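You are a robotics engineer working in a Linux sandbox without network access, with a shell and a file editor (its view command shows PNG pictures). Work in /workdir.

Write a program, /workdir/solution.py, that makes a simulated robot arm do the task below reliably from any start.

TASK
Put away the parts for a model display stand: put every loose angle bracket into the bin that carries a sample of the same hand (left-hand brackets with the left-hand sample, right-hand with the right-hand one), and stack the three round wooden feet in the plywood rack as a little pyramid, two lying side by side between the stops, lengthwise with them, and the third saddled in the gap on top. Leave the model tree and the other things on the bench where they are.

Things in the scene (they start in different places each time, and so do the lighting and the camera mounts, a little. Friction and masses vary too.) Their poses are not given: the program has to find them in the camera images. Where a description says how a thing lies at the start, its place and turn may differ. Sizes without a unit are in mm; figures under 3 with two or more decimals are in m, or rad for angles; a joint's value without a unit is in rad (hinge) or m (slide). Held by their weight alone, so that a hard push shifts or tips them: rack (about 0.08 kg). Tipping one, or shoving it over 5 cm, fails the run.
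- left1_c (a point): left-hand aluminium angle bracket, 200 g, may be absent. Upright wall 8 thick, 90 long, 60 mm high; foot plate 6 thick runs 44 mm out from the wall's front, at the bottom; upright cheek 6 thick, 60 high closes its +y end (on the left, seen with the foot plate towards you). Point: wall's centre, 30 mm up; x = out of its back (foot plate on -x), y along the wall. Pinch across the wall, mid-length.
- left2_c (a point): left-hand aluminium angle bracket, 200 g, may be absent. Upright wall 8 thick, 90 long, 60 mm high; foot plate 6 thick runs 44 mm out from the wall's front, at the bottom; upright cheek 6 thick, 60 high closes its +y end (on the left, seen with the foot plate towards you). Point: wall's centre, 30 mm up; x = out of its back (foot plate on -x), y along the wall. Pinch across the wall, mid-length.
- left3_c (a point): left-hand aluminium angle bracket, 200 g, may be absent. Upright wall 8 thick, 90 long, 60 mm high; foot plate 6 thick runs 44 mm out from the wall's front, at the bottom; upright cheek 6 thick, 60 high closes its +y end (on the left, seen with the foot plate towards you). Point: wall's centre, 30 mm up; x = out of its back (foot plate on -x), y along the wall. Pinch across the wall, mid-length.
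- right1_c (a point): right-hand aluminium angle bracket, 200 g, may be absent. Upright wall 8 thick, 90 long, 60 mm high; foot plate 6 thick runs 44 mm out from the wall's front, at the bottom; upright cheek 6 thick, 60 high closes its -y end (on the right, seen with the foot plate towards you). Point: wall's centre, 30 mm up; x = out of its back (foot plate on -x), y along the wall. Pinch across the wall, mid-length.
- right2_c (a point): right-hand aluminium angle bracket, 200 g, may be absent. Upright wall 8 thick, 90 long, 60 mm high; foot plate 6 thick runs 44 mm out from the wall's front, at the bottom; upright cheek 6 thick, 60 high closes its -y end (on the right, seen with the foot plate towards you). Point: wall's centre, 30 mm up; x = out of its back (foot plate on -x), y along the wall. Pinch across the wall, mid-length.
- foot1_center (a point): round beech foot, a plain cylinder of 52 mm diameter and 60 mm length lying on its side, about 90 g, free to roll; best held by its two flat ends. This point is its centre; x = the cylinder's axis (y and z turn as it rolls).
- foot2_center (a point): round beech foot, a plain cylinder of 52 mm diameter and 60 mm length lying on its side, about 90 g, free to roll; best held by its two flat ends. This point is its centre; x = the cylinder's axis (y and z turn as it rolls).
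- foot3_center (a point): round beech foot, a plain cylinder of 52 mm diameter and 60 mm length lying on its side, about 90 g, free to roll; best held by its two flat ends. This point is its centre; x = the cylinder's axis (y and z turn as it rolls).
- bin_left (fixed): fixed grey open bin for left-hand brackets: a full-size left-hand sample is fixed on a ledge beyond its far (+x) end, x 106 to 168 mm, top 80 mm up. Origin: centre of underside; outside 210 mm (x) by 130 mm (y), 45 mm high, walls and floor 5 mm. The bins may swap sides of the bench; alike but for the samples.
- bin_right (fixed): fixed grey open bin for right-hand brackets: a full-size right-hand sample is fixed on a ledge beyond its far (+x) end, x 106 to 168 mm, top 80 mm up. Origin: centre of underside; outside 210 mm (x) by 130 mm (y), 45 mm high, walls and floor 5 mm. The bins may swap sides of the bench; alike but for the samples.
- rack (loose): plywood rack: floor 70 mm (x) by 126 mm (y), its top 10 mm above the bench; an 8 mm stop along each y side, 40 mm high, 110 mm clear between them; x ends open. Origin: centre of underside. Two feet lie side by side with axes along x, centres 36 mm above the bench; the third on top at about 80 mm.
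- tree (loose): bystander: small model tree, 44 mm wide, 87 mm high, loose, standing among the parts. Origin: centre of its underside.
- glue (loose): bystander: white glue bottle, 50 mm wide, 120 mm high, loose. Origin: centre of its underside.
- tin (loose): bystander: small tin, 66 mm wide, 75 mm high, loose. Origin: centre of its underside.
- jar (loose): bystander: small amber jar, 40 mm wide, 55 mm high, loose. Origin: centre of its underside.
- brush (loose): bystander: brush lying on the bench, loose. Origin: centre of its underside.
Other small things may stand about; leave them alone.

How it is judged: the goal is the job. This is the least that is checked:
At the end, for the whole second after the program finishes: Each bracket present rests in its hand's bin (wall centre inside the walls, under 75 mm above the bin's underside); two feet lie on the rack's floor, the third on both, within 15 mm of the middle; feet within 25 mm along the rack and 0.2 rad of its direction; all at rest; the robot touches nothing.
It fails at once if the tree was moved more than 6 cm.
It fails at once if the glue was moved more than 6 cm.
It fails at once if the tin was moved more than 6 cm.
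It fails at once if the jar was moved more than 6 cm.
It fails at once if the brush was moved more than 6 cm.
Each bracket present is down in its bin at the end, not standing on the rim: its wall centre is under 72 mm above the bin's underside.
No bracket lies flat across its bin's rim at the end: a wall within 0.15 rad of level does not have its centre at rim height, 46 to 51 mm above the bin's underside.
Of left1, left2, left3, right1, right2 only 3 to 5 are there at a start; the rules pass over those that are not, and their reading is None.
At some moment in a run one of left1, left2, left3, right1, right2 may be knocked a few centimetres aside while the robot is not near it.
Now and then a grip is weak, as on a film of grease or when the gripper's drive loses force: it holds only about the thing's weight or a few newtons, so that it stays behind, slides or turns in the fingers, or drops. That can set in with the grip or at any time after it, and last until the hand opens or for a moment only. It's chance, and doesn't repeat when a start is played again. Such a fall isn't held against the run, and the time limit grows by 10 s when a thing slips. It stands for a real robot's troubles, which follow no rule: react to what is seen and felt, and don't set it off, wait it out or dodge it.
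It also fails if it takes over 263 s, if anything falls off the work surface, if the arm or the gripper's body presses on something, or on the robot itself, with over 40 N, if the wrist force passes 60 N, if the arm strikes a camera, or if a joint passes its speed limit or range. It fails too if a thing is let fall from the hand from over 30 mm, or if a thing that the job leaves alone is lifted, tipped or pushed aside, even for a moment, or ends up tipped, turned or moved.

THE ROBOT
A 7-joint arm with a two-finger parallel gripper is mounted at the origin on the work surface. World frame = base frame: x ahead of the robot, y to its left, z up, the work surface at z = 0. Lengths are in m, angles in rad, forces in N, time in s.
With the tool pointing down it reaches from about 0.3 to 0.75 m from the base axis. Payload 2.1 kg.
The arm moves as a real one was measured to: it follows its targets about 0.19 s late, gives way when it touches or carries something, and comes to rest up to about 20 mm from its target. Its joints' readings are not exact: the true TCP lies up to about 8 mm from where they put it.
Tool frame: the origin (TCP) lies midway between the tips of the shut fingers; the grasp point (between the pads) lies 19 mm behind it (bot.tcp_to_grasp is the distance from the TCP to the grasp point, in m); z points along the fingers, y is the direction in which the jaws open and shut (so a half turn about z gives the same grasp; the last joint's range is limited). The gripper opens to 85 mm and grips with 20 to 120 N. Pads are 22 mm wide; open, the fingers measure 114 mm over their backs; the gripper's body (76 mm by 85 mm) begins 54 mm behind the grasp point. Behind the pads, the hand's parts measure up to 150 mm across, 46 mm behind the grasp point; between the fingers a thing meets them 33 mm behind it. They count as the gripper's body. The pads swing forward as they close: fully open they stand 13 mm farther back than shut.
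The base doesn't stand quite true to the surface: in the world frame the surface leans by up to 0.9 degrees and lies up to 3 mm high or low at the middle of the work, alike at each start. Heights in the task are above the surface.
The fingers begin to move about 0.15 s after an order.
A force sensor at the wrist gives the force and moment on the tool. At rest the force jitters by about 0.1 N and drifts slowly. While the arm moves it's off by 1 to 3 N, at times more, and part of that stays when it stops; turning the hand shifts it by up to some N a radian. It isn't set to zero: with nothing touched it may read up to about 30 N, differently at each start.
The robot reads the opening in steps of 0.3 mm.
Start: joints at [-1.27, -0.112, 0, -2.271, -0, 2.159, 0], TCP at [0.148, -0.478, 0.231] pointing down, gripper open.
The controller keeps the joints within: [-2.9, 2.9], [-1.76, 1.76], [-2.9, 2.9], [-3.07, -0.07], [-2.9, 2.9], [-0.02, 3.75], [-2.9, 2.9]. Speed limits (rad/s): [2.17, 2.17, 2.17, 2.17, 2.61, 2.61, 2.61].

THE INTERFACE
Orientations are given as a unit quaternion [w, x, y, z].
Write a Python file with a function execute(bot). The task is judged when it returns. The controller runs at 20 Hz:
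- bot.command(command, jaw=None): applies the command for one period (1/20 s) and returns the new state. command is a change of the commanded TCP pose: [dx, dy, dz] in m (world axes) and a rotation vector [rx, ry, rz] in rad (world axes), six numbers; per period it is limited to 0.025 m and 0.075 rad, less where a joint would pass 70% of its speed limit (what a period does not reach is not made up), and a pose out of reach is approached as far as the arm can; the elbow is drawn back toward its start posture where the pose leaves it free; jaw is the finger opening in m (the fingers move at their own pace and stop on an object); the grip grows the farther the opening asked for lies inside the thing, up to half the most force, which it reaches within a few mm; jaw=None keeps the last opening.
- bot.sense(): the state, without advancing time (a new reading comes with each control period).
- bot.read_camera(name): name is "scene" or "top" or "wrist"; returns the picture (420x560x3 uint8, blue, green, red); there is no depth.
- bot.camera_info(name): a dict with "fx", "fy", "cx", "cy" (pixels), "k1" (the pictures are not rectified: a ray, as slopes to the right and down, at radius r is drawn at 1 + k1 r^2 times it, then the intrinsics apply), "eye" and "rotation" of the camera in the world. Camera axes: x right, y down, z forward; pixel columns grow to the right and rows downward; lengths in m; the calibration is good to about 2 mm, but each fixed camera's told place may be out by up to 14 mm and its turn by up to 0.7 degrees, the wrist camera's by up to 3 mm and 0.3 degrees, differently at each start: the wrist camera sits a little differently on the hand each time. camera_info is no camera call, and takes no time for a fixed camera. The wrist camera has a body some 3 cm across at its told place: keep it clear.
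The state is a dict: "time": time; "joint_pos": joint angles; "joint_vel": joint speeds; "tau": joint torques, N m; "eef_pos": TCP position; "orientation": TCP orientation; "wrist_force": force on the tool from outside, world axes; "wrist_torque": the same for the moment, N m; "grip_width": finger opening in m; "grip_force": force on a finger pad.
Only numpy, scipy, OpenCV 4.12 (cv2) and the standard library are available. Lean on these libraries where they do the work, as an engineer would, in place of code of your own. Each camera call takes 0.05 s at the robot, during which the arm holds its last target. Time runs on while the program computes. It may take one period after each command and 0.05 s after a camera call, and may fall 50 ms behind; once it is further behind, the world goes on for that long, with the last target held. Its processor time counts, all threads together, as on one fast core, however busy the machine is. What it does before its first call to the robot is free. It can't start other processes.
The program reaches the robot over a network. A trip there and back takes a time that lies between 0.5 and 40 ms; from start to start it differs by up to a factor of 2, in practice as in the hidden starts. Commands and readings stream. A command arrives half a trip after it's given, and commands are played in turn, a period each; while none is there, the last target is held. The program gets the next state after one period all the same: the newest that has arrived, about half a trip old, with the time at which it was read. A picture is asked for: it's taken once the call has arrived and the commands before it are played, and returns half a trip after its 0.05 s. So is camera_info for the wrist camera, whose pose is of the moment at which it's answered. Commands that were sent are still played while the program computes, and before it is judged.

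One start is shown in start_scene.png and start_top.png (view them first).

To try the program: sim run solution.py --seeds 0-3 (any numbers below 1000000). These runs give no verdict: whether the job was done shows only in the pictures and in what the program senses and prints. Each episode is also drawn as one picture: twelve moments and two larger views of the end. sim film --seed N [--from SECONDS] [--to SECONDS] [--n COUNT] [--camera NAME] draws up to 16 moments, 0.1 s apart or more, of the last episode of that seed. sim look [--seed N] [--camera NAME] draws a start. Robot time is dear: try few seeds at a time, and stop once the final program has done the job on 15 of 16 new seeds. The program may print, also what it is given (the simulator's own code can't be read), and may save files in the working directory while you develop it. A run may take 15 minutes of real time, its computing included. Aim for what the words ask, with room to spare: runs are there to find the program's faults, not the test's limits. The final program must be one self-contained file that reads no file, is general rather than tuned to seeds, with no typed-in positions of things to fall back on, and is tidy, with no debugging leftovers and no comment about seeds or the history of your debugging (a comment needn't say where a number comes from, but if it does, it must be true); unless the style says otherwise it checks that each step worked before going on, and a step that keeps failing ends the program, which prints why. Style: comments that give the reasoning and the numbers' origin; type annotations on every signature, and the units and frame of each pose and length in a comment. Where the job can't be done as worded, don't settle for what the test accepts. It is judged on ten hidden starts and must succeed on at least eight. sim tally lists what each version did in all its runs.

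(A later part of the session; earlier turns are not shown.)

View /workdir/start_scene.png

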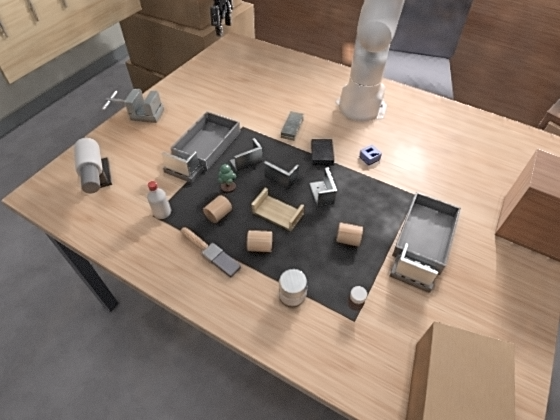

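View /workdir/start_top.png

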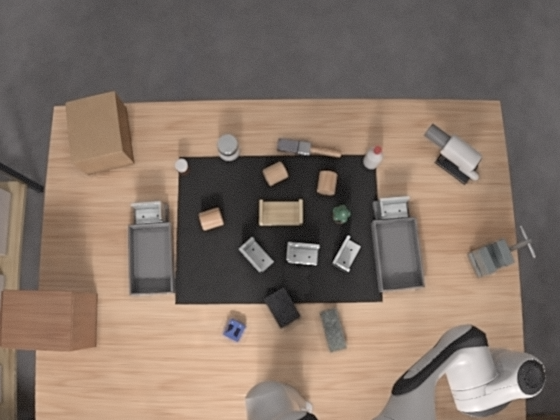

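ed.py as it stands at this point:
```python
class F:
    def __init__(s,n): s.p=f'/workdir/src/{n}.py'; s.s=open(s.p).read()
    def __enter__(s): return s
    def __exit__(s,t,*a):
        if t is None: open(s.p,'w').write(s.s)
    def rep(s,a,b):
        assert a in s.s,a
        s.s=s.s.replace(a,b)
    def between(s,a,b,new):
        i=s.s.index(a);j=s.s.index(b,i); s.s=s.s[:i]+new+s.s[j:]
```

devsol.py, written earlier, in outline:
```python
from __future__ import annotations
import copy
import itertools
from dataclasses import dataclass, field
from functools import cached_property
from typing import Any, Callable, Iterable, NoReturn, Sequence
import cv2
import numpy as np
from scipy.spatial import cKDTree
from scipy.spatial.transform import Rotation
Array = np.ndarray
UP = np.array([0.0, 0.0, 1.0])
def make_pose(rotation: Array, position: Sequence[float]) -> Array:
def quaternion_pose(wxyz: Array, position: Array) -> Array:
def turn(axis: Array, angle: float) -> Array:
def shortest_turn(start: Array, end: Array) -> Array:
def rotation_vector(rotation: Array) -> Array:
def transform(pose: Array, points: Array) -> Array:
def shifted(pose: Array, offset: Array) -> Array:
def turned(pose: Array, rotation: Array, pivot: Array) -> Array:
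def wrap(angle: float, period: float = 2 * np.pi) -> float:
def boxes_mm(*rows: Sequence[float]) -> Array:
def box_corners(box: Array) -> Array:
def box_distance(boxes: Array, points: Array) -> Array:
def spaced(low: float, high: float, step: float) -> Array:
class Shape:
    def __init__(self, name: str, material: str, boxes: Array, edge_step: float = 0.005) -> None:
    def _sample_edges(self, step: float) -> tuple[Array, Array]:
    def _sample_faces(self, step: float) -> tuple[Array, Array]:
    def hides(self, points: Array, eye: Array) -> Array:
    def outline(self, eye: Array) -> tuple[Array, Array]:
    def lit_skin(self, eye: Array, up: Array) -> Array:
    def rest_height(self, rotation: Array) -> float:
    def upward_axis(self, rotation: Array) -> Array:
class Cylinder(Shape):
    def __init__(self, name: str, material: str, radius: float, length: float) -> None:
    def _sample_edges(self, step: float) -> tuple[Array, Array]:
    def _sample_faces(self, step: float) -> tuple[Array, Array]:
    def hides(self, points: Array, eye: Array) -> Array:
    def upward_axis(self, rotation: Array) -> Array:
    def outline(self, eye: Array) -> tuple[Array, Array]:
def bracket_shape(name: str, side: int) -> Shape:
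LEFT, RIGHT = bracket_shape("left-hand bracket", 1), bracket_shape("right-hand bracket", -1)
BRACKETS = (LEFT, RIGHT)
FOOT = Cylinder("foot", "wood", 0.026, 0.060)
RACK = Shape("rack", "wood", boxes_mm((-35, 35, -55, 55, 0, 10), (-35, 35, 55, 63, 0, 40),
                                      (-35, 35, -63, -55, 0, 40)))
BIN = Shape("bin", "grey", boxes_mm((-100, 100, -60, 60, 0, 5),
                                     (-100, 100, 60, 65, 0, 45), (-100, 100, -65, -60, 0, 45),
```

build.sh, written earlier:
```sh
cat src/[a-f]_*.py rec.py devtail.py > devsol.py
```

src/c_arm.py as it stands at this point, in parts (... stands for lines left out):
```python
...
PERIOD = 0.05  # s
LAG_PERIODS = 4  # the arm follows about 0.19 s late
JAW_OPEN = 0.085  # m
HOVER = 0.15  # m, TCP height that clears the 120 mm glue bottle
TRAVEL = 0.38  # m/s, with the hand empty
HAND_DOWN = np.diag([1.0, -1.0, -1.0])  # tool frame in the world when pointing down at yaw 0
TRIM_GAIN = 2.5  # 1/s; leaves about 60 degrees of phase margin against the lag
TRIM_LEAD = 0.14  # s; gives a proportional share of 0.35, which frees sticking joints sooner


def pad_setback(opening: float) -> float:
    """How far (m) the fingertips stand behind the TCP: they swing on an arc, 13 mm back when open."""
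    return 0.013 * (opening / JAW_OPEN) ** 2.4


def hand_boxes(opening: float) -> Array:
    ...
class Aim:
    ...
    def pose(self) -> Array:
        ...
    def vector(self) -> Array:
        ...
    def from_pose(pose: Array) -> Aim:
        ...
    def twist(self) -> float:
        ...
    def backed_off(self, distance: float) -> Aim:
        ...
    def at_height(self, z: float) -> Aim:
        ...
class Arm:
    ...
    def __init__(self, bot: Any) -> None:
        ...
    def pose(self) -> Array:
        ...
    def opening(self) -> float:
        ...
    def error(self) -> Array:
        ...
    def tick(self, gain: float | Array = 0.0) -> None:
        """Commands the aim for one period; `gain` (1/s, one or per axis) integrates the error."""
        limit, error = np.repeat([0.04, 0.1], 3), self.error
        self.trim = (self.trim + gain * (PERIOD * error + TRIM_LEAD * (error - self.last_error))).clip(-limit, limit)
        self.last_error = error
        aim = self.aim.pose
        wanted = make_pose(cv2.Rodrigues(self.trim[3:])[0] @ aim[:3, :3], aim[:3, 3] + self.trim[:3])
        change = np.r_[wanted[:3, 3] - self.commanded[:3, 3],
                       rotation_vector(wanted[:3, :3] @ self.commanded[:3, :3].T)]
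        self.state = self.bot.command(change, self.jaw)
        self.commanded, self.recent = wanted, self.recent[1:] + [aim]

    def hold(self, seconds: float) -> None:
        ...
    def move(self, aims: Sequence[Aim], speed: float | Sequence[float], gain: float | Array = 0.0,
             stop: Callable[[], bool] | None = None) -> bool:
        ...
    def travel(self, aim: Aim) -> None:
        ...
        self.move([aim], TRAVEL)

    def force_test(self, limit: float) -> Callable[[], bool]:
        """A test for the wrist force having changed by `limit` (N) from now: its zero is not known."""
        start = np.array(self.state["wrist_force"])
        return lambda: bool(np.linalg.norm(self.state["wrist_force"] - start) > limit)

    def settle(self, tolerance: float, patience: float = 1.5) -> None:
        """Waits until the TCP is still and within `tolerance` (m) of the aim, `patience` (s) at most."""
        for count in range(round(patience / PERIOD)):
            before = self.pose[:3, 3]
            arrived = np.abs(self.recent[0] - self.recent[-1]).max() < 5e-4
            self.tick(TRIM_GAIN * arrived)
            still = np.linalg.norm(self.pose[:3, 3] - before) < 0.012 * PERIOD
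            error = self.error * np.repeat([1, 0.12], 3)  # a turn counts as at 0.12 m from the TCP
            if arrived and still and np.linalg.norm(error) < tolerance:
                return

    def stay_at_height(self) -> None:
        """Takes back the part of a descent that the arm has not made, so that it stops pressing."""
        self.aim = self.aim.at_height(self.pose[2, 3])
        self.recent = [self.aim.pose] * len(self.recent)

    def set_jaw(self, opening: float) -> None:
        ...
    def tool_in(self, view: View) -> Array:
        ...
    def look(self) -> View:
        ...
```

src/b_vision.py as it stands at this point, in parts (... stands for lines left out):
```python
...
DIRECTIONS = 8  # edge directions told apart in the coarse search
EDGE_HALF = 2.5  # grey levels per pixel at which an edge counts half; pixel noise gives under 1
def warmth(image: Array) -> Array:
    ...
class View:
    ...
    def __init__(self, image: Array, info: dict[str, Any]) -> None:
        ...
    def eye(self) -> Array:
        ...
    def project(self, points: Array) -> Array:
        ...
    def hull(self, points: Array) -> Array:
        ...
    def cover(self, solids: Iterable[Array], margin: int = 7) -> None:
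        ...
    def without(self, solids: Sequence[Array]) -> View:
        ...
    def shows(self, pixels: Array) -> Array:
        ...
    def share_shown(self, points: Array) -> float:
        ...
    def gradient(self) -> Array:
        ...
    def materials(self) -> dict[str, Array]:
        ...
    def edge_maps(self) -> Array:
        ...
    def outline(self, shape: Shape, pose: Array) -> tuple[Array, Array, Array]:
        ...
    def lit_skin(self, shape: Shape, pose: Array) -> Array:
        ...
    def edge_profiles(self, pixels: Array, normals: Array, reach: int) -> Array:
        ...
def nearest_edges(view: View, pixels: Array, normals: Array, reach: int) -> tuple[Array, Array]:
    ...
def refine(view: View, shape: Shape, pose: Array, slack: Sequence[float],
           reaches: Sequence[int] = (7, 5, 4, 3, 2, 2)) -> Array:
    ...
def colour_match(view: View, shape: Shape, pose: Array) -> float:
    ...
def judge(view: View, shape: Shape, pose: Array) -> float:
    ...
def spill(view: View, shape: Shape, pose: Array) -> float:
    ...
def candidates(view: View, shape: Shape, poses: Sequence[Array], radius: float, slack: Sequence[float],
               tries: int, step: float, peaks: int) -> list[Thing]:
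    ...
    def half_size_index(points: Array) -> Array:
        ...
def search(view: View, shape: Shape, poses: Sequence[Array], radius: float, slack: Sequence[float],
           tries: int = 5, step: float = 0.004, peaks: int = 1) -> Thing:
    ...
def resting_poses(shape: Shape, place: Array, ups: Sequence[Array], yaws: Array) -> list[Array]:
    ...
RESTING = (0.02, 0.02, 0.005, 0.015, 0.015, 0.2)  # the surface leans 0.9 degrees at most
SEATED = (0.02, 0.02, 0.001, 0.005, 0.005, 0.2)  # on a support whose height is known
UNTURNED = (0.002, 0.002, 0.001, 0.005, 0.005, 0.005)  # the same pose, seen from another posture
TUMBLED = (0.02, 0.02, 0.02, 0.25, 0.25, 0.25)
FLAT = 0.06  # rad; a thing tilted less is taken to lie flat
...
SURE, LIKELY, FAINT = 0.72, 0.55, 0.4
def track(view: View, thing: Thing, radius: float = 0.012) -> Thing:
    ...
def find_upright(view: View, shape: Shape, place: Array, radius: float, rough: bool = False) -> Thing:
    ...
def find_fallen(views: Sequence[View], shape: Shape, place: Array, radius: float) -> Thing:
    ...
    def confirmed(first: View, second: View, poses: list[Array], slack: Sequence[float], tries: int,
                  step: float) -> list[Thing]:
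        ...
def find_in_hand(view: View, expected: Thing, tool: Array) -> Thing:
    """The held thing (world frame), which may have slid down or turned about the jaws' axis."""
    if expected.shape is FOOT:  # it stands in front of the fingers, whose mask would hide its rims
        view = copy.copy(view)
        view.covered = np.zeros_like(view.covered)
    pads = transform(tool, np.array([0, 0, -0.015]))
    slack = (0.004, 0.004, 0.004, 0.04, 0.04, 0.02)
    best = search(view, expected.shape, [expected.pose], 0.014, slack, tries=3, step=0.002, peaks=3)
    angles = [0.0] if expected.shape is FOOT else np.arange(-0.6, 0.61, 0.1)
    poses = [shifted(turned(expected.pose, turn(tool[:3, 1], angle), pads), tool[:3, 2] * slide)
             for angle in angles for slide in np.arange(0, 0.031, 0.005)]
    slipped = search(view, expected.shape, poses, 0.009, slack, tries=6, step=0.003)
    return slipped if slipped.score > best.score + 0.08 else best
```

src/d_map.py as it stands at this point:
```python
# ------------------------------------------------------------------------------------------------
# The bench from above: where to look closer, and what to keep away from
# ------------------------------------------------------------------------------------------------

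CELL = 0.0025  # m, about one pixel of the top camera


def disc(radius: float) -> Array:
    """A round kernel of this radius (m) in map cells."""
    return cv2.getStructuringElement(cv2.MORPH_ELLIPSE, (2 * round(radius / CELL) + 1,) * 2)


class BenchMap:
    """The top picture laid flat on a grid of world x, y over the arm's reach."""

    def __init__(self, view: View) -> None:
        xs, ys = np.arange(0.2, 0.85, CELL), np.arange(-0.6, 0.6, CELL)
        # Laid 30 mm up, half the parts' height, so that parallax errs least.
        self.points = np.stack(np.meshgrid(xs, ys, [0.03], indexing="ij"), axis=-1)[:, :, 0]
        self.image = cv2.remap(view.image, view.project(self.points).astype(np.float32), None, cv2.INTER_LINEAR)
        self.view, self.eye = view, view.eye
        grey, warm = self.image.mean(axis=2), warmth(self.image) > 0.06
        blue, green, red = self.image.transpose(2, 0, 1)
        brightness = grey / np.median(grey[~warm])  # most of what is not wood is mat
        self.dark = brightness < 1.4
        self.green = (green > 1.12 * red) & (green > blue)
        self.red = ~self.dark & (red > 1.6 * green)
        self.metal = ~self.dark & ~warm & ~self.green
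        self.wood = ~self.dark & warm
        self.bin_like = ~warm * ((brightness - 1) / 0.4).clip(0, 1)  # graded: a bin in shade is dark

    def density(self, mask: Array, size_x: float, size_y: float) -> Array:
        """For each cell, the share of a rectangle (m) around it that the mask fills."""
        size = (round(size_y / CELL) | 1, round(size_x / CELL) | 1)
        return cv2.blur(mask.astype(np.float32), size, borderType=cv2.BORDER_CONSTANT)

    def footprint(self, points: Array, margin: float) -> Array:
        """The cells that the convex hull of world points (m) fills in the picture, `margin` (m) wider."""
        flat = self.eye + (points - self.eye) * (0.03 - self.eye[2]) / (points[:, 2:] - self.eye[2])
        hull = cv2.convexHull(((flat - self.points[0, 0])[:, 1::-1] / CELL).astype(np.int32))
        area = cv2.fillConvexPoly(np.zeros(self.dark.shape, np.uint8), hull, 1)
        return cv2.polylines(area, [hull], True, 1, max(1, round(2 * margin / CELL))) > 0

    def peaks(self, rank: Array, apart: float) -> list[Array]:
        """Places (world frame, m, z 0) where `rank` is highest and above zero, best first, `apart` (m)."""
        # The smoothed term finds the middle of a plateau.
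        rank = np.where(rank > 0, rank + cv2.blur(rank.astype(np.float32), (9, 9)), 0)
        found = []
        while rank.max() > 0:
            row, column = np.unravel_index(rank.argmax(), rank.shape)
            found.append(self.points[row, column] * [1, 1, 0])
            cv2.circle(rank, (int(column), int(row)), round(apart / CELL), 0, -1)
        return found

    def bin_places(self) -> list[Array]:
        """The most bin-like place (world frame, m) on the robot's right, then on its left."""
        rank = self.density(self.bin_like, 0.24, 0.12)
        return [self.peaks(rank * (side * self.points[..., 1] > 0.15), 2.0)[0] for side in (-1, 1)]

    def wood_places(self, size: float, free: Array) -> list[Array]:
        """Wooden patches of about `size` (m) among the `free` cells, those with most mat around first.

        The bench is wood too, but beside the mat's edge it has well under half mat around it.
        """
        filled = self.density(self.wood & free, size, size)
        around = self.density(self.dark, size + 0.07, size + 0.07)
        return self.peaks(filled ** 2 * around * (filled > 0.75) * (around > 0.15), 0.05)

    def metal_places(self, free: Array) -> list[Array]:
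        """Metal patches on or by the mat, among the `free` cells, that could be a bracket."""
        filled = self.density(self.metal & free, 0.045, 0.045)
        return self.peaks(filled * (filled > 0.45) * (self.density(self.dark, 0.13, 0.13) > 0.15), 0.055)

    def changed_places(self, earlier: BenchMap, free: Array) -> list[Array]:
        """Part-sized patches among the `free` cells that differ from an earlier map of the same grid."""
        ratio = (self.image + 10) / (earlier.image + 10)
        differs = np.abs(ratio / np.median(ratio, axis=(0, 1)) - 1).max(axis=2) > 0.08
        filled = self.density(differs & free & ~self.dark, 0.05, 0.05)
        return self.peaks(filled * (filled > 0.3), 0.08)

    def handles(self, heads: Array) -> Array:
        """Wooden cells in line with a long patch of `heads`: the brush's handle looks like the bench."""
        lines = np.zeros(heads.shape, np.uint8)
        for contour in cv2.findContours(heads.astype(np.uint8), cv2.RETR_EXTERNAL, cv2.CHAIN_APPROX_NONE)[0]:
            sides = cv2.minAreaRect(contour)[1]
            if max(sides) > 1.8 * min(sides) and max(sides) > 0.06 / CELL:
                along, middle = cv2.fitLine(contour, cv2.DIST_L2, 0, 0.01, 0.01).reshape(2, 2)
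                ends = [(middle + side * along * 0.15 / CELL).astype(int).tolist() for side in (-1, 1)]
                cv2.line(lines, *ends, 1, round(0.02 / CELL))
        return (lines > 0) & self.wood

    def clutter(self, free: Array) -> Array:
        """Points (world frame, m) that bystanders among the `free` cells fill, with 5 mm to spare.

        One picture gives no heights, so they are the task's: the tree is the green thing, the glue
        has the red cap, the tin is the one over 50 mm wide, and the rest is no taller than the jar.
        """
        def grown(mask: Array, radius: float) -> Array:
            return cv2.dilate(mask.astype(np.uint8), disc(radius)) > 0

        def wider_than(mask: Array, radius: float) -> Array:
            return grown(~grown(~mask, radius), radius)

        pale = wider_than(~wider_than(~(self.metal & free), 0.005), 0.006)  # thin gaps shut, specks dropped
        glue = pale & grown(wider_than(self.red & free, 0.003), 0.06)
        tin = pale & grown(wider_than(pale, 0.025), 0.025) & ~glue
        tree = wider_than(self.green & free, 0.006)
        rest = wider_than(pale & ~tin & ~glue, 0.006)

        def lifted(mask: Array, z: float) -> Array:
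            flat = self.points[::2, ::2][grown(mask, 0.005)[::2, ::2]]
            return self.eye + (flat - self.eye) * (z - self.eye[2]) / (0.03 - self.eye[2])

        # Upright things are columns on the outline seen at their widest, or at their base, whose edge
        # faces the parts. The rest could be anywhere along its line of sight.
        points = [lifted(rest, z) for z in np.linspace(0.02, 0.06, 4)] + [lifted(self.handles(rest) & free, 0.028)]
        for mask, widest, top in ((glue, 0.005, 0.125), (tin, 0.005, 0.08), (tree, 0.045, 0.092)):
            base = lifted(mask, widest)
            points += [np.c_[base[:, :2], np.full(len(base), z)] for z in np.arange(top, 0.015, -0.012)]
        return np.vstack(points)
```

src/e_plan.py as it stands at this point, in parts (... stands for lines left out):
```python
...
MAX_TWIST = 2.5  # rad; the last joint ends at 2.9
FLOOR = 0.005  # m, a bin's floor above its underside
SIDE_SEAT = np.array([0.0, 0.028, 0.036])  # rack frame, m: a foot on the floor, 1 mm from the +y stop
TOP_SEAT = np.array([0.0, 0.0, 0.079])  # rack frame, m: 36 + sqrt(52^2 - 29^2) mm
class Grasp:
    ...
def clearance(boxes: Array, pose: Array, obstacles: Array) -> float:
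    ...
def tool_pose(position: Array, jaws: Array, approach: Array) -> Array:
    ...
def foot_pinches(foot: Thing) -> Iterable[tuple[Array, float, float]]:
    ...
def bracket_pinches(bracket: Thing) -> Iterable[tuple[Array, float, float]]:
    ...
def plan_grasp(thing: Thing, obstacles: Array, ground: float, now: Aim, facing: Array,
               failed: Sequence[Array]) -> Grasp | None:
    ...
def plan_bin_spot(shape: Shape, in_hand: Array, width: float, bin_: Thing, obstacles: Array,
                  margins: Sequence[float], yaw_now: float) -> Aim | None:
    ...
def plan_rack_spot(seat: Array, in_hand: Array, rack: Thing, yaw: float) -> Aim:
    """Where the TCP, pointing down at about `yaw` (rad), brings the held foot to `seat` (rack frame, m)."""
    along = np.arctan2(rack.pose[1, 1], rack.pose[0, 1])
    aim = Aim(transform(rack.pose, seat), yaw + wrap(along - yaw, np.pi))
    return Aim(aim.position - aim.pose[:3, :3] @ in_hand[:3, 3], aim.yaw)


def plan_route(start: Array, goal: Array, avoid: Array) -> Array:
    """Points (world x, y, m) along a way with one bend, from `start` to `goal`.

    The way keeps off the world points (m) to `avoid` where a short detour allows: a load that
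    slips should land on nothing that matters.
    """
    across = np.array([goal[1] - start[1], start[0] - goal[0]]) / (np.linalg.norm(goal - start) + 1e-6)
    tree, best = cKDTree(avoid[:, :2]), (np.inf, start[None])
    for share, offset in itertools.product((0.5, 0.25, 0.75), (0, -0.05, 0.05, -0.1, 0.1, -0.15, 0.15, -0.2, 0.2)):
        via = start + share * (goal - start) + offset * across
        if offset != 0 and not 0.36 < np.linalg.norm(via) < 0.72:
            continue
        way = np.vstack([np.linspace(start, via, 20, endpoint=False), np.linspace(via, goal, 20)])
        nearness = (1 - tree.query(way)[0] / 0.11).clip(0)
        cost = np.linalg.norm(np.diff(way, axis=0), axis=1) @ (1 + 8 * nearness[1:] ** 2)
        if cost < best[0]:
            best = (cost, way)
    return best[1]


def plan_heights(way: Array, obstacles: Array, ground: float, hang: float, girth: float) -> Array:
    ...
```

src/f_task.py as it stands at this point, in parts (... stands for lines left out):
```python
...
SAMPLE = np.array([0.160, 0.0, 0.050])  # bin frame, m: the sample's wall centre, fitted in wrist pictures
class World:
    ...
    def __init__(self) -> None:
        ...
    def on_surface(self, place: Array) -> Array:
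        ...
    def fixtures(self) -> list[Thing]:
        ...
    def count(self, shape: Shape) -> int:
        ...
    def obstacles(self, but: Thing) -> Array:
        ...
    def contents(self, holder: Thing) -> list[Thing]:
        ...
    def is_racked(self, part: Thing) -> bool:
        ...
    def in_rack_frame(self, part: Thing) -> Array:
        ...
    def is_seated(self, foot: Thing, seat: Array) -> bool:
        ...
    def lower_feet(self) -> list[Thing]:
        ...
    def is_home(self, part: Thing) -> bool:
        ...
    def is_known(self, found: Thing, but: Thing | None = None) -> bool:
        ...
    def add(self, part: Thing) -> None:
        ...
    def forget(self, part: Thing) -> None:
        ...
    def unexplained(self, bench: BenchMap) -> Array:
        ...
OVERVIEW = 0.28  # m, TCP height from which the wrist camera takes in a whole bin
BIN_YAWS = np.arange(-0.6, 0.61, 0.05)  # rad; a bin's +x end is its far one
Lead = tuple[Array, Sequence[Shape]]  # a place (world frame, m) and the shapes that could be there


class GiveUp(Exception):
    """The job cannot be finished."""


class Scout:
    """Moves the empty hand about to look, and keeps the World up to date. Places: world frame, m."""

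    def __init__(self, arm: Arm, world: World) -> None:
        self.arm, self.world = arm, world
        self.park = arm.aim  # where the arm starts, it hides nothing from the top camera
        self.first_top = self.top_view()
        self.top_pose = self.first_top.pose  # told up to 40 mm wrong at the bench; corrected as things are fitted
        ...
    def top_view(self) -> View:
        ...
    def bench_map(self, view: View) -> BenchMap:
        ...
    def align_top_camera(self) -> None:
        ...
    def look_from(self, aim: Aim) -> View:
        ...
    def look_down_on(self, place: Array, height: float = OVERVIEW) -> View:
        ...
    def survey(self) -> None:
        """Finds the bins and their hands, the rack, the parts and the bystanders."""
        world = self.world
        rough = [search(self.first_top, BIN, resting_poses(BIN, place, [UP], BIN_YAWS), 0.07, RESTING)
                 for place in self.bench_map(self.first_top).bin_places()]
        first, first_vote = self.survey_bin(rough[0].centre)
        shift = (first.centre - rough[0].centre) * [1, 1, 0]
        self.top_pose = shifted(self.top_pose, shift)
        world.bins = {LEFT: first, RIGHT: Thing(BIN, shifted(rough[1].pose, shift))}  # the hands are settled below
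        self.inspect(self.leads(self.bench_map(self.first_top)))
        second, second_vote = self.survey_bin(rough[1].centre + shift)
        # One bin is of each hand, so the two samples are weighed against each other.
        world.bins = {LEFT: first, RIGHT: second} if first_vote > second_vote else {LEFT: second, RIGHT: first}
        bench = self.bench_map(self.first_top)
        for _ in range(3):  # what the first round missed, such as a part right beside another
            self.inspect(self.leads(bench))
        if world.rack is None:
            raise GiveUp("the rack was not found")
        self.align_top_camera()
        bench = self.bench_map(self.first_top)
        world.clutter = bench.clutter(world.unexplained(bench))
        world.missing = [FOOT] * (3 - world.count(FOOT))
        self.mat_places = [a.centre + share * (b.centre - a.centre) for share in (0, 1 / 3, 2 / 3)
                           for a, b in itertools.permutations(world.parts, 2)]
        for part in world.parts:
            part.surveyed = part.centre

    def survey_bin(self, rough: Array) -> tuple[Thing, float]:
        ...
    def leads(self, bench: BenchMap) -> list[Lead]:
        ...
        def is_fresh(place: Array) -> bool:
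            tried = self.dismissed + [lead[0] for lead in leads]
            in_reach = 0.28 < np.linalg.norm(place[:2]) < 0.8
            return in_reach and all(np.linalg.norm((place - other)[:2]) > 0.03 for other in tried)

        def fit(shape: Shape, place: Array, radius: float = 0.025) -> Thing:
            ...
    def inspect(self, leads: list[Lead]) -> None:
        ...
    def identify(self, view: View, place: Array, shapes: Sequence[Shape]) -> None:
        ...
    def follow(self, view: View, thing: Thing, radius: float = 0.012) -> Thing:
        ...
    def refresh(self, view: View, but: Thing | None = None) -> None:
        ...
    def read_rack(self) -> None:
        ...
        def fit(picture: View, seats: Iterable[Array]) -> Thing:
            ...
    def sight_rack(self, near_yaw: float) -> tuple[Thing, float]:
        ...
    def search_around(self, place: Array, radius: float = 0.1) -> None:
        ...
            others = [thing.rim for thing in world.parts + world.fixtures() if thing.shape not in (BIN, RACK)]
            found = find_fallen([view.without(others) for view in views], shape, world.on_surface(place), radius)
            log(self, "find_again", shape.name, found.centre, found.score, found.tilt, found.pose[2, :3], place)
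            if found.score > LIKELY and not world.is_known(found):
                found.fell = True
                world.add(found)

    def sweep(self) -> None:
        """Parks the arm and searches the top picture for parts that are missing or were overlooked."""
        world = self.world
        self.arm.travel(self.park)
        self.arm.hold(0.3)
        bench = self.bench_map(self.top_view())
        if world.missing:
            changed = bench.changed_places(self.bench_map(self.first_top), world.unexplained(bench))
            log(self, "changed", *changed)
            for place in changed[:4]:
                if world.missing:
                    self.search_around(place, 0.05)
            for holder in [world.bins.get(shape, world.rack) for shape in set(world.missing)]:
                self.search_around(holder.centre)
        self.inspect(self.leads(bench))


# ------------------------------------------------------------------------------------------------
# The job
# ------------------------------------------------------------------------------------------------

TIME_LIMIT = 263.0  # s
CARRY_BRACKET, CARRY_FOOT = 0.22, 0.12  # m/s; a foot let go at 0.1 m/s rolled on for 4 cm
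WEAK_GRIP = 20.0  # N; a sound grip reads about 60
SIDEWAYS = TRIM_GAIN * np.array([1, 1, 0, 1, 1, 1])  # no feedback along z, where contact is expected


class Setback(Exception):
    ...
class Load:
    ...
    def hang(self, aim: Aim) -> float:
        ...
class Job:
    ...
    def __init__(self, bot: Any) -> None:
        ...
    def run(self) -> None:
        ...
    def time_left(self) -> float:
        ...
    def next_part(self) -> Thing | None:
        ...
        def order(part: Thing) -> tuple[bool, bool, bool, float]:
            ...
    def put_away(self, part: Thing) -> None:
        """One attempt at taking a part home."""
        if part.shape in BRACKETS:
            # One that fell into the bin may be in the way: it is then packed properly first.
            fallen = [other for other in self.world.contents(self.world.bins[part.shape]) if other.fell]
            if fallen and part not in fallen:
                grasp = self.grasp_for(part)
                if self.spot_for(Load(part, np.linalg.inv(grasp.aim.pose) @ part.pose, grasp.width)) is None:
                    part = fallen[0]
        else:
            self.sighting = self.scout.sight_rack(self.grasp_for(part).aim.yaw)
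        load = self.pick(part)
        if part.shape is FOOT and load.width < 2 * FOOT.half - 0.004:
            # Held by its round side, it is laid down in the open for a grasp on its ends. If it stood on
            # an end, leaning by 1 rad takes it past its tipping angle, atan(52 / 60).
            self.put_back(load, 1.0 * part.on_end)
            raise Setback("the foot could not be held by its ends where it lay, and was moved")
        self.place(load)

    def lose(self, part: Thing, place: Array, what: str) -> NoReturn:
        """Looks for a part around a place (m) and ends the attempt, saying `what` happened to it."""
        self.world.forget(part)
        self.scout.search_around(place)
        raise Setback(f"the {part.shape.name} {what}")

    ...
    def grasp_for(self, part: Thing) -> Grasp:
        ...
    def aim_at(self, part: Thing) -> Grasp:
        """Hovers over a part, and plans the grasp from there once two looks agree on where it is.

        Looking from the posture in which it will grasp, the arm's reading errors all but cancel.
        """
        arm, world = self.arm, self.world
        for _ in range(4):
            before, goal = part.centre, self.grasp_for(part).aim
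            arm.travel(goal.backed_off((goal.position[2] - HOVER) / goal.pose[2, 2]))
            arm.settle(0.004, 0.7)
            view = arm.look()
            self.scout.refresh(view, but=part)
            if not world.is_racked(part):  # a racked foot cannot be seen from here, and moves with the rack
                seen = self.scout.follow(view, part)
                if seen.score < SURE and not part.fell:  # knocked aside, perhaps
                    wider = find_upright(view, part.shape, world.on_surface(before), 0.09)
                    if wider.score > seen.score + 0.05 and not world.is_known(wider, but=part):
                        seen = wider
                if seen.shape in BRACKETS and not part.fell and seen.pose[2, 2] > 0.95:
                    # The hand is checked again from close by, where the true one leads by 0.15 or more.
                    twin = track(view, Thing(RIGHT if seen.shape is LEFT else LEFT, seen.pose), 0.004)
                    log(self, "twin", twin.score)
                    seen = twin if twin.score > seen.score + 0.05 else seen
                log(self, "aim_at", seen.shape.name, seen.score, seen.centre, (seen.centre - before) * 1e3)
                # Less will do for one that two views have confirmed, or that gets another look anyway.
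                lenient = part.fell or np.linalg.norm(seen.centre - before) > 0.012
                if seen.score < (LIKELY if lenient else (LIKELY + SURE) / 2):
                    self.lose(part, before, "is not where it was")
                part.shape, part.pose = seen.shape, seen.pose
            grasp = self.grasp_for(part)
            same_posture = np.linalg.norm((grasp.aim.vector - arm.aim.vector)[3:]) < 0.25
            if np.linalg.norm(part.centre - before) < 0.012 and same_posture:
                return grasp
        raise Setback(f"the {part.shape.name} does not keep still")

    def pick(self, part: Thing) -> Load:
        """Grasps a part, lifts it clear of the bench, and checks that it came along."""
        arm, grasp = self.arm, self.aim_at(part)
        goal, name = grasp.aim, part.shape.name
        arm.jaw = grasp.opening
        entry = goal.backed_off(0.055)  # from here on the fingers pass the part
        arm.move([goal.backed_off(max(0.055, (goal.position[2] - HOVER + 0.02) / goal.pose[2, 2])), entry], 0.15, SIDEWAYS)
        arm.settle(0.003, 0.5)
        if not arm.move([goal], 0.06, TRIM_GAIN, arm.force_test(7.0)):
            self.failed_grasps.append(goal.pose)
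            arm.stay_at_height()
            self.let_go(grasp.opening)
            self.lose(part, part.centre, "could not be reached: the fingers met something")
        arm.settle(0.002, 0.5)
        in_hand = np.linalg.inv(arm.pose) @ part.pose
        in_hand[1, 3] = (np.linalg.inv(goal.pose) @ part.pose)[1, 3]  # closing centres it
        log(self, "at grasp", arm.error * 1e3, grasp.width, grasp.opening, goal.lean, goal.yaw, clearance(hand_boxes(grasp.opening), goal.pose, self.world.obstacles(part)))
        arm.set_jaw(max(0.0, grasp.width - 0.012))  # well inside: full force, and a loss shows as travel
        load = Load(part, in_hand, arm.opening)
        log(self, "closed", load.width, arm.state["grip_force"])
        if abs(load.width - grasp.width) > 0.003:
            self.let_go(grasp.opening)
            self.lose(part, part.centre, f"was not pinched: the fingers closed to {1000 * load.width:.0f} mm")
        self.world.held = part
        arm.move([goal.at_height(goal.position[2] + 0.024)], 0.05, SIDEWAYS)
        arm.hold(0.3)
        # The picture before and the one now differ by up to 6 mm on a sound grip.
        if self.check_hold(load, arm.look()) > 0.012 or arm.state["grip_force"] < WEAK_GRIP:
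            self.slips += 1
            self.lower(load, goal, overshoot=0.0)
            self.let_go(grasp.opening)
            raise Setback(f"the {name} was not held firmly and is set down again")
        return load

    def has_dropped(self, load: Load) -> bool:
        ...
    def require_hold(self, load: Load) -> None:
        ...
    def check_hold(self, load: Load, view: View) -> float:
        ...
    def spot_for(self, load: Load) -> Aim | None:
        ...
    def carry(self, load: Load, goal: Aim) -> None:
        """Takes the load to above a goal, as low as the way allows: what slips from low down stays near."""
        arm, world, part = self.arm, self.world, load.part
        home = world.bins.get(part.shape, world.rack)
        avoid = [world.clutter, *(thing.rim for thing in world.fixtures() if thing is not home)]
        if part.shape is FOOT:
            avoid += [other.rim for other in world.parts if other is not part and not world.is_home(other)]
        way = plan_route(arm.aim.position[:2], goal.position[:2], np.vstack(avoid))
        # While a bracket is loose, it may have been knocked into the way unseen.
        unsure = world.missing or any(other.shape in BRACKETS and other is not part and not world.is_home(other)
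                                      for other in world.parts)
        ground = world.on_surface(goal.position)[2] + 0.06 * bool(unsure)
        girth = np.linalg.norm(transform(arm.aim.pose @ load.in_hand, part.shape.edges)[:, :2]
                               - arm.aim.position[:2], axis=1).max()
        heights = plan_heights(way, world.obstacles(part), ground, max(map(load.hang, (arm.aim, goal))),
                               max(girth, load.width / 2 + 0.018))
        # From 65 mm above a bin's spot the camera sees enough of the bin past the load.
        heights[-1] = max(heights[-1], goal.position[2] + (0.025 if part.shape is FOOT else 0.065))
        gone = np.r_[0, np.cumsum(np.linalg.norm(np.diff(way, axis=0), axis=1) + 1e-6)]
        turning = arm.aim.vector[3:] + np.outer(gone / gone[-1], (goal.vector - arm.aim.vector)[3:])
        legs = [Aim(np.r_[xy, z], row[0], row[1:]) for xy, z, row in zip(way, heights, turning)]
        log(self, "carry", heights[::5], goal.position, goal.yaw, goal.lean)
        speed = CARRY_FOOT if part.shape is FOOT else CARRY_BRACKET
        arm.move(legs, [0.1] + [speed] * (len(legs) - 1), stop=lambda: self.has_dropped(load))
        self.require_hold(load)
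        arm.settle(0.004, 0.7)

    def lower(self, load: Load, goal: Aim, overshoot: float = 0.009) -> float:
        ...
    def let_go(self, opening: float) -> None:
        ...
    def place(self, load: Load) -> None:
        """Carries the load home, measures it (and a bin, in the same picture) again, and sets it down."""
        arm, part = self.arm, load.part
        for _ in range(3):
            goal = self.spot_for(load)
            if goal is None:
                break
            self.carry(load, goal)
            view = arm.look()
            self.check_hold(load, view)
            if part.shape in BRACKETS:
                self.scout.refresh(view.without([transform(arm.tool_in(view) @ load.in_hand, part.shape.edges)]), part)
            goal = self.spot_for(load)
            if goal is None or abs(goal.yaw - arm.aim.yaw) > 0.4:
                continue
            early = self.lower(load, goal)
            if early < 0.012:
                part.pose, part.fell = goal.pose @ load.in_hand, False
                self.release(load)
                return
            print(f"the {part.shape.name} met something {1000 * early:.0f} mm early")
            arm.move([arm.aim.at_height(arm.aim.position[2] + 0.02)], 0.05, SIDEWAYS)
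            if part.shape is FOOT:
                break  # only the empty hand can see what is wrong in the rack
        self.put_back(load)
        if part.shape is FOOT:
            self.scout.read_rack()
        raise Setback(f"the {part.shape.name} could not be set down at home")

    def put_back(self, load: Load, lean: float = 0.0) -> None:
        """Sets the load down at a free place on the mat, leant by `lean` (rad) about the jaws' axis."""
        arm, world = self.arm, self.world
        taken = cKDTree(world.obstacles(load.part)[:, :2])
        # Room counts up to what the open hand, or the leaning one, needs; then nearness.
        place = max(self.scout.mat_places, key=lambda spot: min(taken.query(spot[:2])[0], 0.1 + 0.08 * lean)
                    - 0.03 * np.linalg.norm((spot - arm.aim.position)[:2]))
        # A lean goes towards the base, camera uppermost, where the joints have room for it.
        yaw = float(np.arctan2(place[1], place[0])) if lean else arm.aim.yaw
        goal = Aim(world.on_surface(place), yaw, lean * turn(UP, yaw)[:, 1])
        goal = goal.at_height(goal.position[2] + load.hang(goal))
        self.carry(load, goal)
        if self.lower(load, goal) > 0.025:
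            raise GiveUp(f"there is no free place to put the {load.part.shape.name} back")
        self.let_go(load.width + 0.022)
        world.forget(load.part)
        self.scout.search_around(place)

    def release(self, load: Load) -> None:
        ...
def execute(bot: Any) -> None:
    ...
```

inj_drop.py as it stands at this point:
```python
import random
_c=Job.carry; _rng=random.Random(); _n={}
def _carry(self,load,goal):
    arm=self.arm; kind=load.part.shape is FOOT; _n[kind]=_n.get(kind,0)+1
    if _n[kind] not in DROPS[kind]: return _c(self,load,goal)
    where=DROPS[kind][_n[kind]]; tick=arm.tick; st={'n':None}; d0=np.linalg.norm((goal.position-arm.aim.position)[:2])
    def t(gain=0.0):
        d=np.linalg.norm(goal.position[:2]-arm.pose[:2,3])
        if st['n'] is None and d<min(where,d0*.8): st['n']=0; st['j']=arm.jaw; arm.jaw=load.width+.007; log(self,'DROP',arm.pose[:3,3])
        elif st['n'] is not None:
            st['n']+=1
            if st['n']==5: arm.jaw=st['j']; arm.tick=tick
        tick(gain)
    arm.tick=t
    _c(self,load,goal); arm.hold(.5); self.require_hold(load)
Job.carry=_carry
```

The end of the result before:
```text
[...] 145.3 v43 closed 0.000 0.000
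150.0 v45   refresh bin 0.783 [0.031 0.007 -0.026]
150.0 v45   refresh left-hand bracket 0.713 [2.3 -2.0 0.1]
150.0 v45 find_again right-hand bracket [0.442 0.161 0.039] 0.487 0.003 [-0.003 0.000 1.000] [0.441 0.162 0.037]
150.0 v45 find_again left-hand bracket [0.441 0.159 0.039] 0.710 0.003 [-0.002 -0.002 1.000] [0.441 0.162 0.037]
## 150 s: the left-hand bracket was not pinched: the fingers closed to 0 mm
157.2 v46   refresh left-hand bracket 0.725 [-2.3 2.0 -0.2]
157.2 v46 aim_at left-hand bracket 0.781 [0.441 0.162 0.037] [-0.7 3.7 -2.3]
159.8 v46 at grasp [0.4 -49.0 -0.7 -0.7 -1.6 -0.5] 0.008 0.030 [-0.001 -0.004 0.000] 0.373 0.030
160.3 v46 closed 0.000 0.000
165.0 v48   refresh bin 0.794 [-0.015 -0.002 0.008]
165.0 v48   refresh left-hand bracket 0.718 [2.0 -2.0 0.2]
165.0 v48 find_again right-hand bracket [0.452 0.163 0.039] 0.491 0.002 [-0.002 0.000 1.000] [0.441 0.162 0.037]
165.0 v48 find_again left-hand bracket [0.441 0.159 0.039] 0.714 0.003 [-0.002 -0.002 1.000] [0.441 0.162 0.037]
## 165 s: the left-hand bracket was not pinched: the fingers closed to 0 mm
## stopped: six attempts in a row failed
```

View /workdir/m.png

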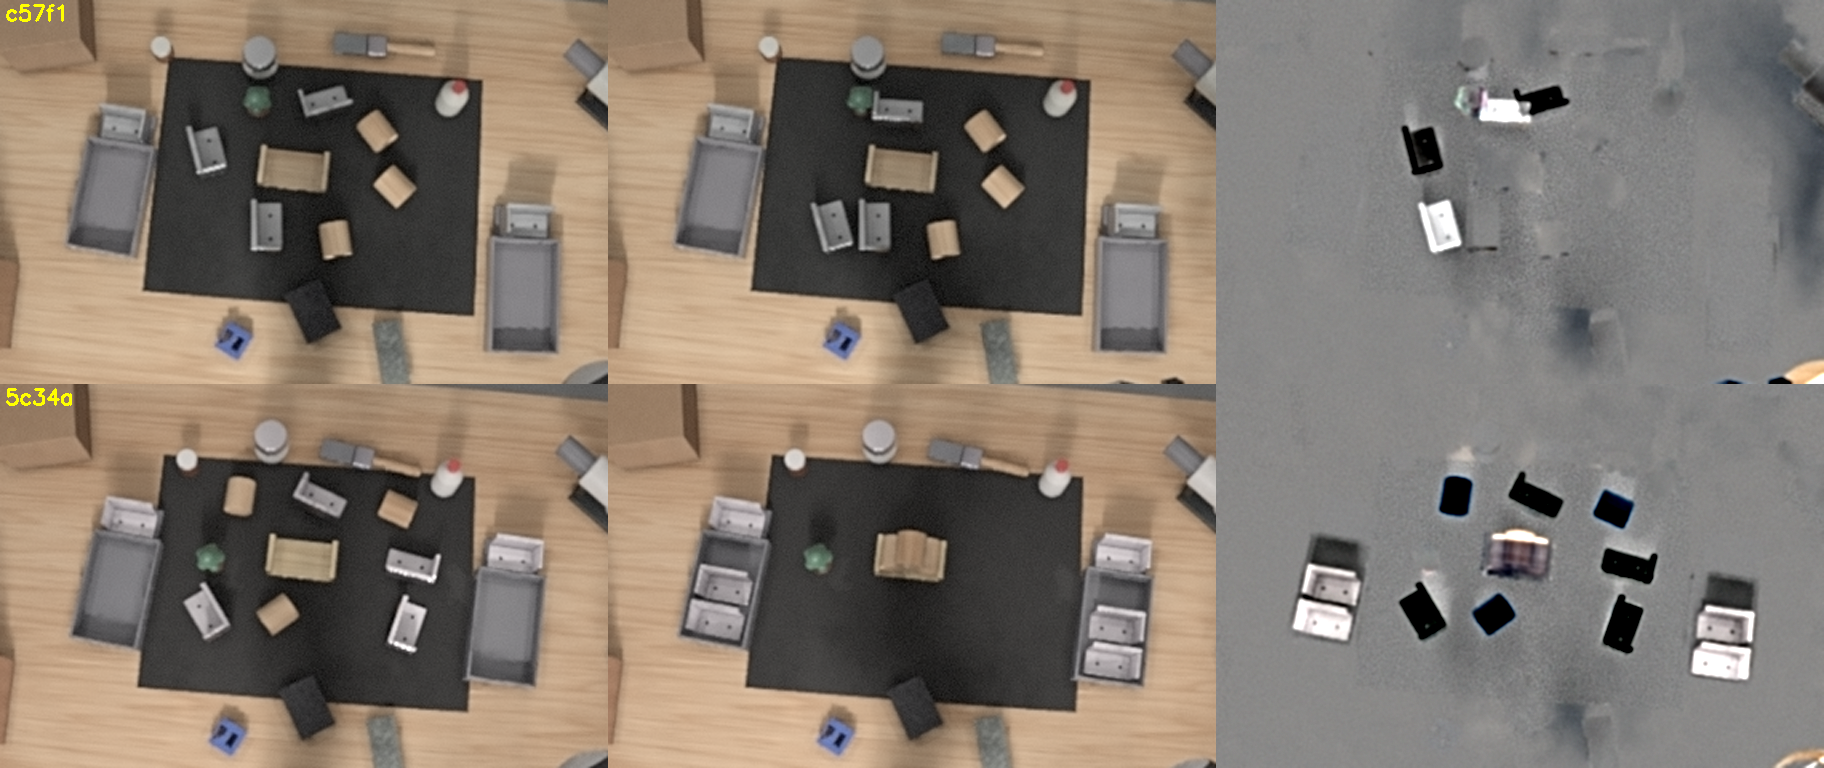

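```bash
cd /workdir && cat > e1.py <<'EOF'
from ed import F
with F('c_arm') as f:
    f.rep('''TRIM_LEAD = 0.14  # s; gives a proportional share of 0.35, which frees sticking joints sooner
''','''TRIM_LEAD = 0.14  # s; gives a proportional share of 0.35, which frees sticking joints sooner
ASTRAY = 0.03  # m; the arm stops up to 20 mm short by itself, so more means that a command was cut
''')
    f.between('        limit, error = np.repeat','        aim = self.aim.pose\n','''        error = self.error
        if np.linalg.norm(error[:3]) > ASTRAY:  # the controller does not make up what it cut
            gain = TRIM_GAIN
        self.trim = self.trim + gain * (PERIOD * error + TRIM_LEAD * (error - self.last_error))
        self.last_error = error
''')
    f.between('    def settle(','    def stay_at_height','''    def settle(self, tolerance: float, patience: float = 1.5) -> bool:
        """Waits until the TCP is still and within `tolerance` (m) of the aim.

        After `patience` (s), 8 mm will do; False if even that is not reached in 3 s.
        """
        for count in range(round(3.0 / PERIOD)):
            before = self.pose[:3, 3]
            arrived = np.abs(self.recent[0] - self.recent[-1]).max() < 5e-4
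            self.tick(TRIM_GAIN * arrived)
            still = np.linalg.norm(self.pose[:3, 3] - before) < 0.012 * PERIOD
            off = np.linalg.norm(self.error * np.repeat([1, 0.12], 3))  # a turn counts as at 0.12 m from the TCP
            if (arrived and still and off < tolerance) or ((count + 1) * PERIOD >= patience and off < 0.008):
                return True
        return False

''')
with F('b_vision') as f:
    f.rep('''    best = search(view, expected.shape, [expected.pose], 0.014, slack, tries=3, step=0.002, peaks=3)
''','''    # A foot may have rolled as the fingers came; a bracket's long edges would let a wide search slide along them.
    radius = 0.014 if expected.shape is FOOT else 0.007
    best = search(view, expected.shape, [expected.pose], radius, slack, tries=3, step=0.002, peaks=3)
''')
    f.rep("poses, 0.009, slack, tries=6, step=0.003)","poses, 0.65 * radius, slack, tries=6, step=0.003)")
with F('d_map') as f:
    f.between('    def changed_places','    def handles','''    def changed_places(self, earlier: BenchMap, cells: Array) -> list[Array]:
        """Part-sized patches among the `cells` that differ from an earlier map of the same grid."""
        ratio = np.log((self.image + 10) / (earlier.image + 10))
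        # Broad, faint changes are the arm's shadow.
        shadow = cv2.blur(ratio.clip(-0.25, 0.25), (round(0.15 / CELL),) * 2)
        filled = self.density((np.abs(ratio - shadow).max(axis=2) > 0.08) & cells, 0.05, 0.05)
        return self.peaks(filled * (filled > 0.3), 0.08)

''')
with F('e_plan') as f:
    f.rep('''def plan_route(''','''def plan_withdrawal(part: Thing, clutter: Array) -> Array:
    """A level shift (world frame, m) that takes a part away from a bystander it touches; else zero.

    A knock can leave a bracket's foot plate under the tree's crown, and lifting would tip the tree.
    """
    touching = clutter[cKDTree(part.cloud[:, :2]).query(clutter[:, :2], distance_upper_bound=0.003)[0] < 0.003]
    if len(touching) == 0:
        return np.zeros(3)
    away = (part.centre - touching.mean(axis=0)) * [1, 1, 0]
    return 0.018 * away / np.linalg.norm(away)


def plan_route(''')
with F('f_task') as f:
    f.rep('''class Scout:
''','''def in_reach(place: Array) -> bool:
    """Whether a place (world frame, m) is within the arm's 0.3 to 0.75 m, give or take a part's size."""
    return bool(0.26 < np.linalg.norm(place[:2]) < 0.8)


class Scout:
''')
    f.rep('''            in_reach = 0.28 < np.linalg.norm(place[:2]) < 0.8
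            return in_reach and all''','''            return in_reach(place) and all''')
    f.between('    def sweep(self)','\n\n# ------','''    def sweep(self) -> None:
        """Parks the arm and searches the top picture for parts that are missing or were overlooked."""
        world, last_place = self.world, self.arm.aim.position
        self.arm.travel(self.park)
        self.arm.hold(0.3)
        bench = self.bench_map(self.top_view())
        for part in [part for part in world.parts if part.shape in BRACKETS and not world.is_home(part)]:
            if track(bench.view, part, 0.015).score < FAINT:  # knocked aside: it must not be counted twice
                world.forget(part)
        self.inspect(self.leads(bench))
        first = self.bench_map(self.first_top)
        for shape in set(world.missing):
            cells = world.unexplained(bench) & (bench.wood if shape is FOOT else bench.metal)
            changed = sorted(filter(in_reach, bench.changed_places(first, cells)),
                             key=lambda place: np.linalg.norm((place - last_place)[:2]))
            log(self, "changed", *changed)
            for place in changed[:3]:
                if shape in world.missing:
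                    self.search_around(place, 0.05)
            if shape in world.missing:
                self.search_around(world.bins.get(shape, world.rack).centre)
''')
    f.between('''        if part.shape in BRACKETS:
            # One that fell''','''        load = self.pick(part)''','''        if part.shape in BRACKETS:
            part = self.in_the_way(part) or part
        else:
            self.sighting = self.scout.sight_rack(self.grasp_for(part).aim.yaw)
''')
    f.rep('''    def lose(self, part''','''    def in_the_way(self, bracket: Thing) -> Thing | None:
        """A stowed bracket that must be packed tighter before this one can follow, if there is one."""
        world, bin_ = self.world, self.world.bins[bracket.shape]
        stowed = [part for part in world.contents(bin_) if part.shape is bracket.shape]
        if not stowed or bracket in stowed:
            return None
        worst = max(stowed, key=lambda part: (part.fell, part.centre @ bin_.pose[:3, 0]))
        if worst.fell and world.count(bracket.shape) - len(stowed) > 1:  # two more never fit around it
            return worst
        grasp = self.grasp_for(bracket)
        room = self.spot_for(Load(bracket, np.linalg.inv(grasp.aim.pose) @ bracket.pose, grasp.width))
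        return worst if room is None else None

    def lose(self, part''')
    f.rep('''            arm.settle(0.004, 0.7)
            view = arm.look()
''','''            if not arm.settle(0.004, 0.7):
                self.failed_grasps.append(goal.pose)
                raise Setback(f"the arm cannot get above the {part.shape.name}")
            view = arm.look()
''')
    f.rep('''        arm.move([goal.at_height(goal.position[2] + 0.024)], 0.05, SIDEWAYS)
''','''        withdrawal = plan_withdrawal(part, self.world.clutter)
        log(self, "withdrawal", withdrawal)
        goal, part.pose = Aim(goal.position + withdrawal, goal.yaw, goal.lean), shifted(part.pose, withdrawal)
        arm.move([goal.at_height(goal.position[2] + rise) for rise in (0.003, 0.024)], 0.05, SIDEWAYS)
''')
    f.rep('''        self.require_hold(load)
        arm.settle(0.004, 0.7)
''','''        self.require_hold(load)
        if not arm.settle(0.004, 0.7):
            raise GiveUp(f"the arm cannot reach the place for the {part.shape.name}")
''')
    f.between('''        # Room counts up to what the open hand''','''        self.carry(load, goal)
        if self.lower''','''
        def aim_for(place: Array, side: float) -> Aim:
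            # A lean goes sideways, where the joints have room for it, with the camera uppermost.
            yaw = float(np.arctan2(place[1], place[0])) + side * np.pi / 2 if lean else arm.aim.yaw
            aim = Aim(world.on_surface(place), yaw, lean * turn(UP, yaw)[:, 1])
            return aim.at_height(aim.position[2] + load.hang(aim))

        def merit(aim: Aim) -> float:
            # Room for the open hand later on, and for the hand as it stands now; then nearness.
            return (min(taken.query(aim.position[:2])[0], 0.1) - 0.03 * np.linalg.norm(aim.position - arm.aim.position)
                    + 2 * clearance(hand_boxes(load.width + 0.022), aim.pose, obstacles))

        goal = max(itertools.starmap(aim_for, itertools.product(self.scout.mat_places, (-1, 1))), key=merit)
''')
    f.rep('''        taken = cKDTree(world.obstacles(load.part)[:, :2])
''','''        obstacles = world.obstacles(load.part)
        taken = cKDTree(obstacles[:, :2])
''')
    f.rep('''        world.forget(load.part)
        self.scout.search_around(place)
''','''        world.forget(load.part)
        self.scout.search_around(goal.position)
''')
    f.rep("leaning by 1 rad takes it past its tipping angle, atan(52 / 60).\n            self.put_back(load, 1.0 * part.on_end)","leaning by 0.9 rad takes it past its tipping angle, atan(52 / 60).\n            self.put_back(load, 0.9 * part.on_end)")
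    f.rep('''        self.mat_places = [a.centre + share * (b.centre - a.centre) for share in (0, 1 / 3, 2 / 3)
                           for a, b in itertools.permutations(world.parts, 2)]''','''        self.mat_places = [part.centre for part in world.parts] + [
            (2 * a.centre + b.centre) / 3 for a, b in itertools.permutations(world.parts, 2)]''')
EOF
python e1.py && sh build.sh && python -c "import devsol" && cat dev.py | head -40; sed -n 45,90p src/b_vision.py
```

```text
import cv2,numpy as np,pickle,time
def draw(im,view,things,col=(0,0,255),k=1):
    for t in things:
        _,px,_=view.outline(t.shape,t.pose)
        for p in px: cv2.circle(im,tuple(int(v) for v in ((p+.5)*k-.5)*4),3,col,-1,cv2.LINE_AA,2)
def sheet(I,n,name='m.png'):
    I=list(I)
    while len(I)%n: I.append(0*I[0])
    cv2.imwrite(name,np.vstack([np.hstack(I[i:i+n]) for i in range(0,len(I),n)]))
def unproj(v,u,z):
    d=(np.array(u,float)-v.middle)/v.focal; s=d.copy()
    for _ in range(8): s=d/(1+v.k1*s@s)
    r=v.pose[:3,:3]@np.r_[s,1]; return v.eye+r*(z-v.eye[2])/r[2]
exec(open('devsol.py').read())
def load(k): return pickle.load(open(f'data/r_{k}.pkl','rb'))
def mkview(w):
    v=View(w[1],w[2])
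    if w[0]=='wrist':
        s=w[3];P=quaternion_pose(s['orientation'],s['eef_pos'])
        v.cover(transform(P,box_corners(b)) for b in hand_boxes(s['grip_width'])[3:])
    return v
def show(w,v,things):
    im=w[1].copy(); cv2.drawContours(im,cv2.findContours(v.covered,0,1)[0],-1,(0,255,0)); draw(im,v,things); return im
            hull = self.hull(points)
            cv2.fillConvexPoly(self.covered, hull, 1)
            cv2.polylines(self.covered, [hull], True, 1, 2 * margin)

    def without(self, solids: Sequence[Array]) -> View:
        """A copy in which the convex hulls of these sets of world points (m) are hidden as well."""
        if not solids:
            return self
        self.edge_maps, self.materials  # computed once here, and shared with the copy
        view = copy.copy(self)
        view.covered = self.covered.copy()
        view.cover(solids, margin=2)
        view.edge_maps = np.where(view.covered[::2, ::2] > 0, np.float32(0.3), self.edge_maps)
        return view

    def shows(self, pixels: Array) -> Array:
        """Whether each pixel is well inside the picture and not covered."""
        limit = np.array(self.covered.shape[::-1]) - 5
        inner = pixels.clip(4, limit)
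        index = inner.astype(int)
        return (inner == pixels).all(axis=-1) & (self.covered[index[..., 1], index[..., 0]] == 0)

    def share_shown(self, points: Array) -> float:
        """The share of the world points (m) that the picture can show."""
        return float(self.shows(self.project(points)).mean())

    @cached_property
    def gradient(self) -> Array:
        """Grey levels per pixel along columns and rows, from the colour channel that changes most."""
        # Beech is pinker than plywood: amplified, red minus green parts them better than their grain does.
        pink = 3 * cv2.GaussianBlur(self.image[..., 2] - self.image[..., 1], (0, 0), 0.8)
        channels = np.dstack([self.image, pink])
        both = np.stack([cv2.Sobel(channels, -1, *d, scale=1 / 8) for d in ((1, 0), (0, 1))], -1)
        channel = np.einsum("rckd,rckd->rck", both, both).argmax(axis=2)
        return np.take_along_axis(both, channel[..., None, None], axis=2)[:, :, 0]

    @cached_property
    def materials(self) -> dict[str, Array]:
        """For each material, how much each pixel looks like it (0 to 1); the mat is darker than 80."""
        grey = self.image.mean(axis=2)
        bright, dim = ((grey - 70) / 25).clip(0, 1), ((grey - 45) / 20).clip(0, 1)
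        warm = ((warmth(self.image) - 0.045) / 0.025).clip(0, 1)
        return {"wood": bright * warm, "metal": bright * (1 - warm), "grey": dim * (1 - warm)}

    @cached_property
    def edge_maps(self) -> Array:
```

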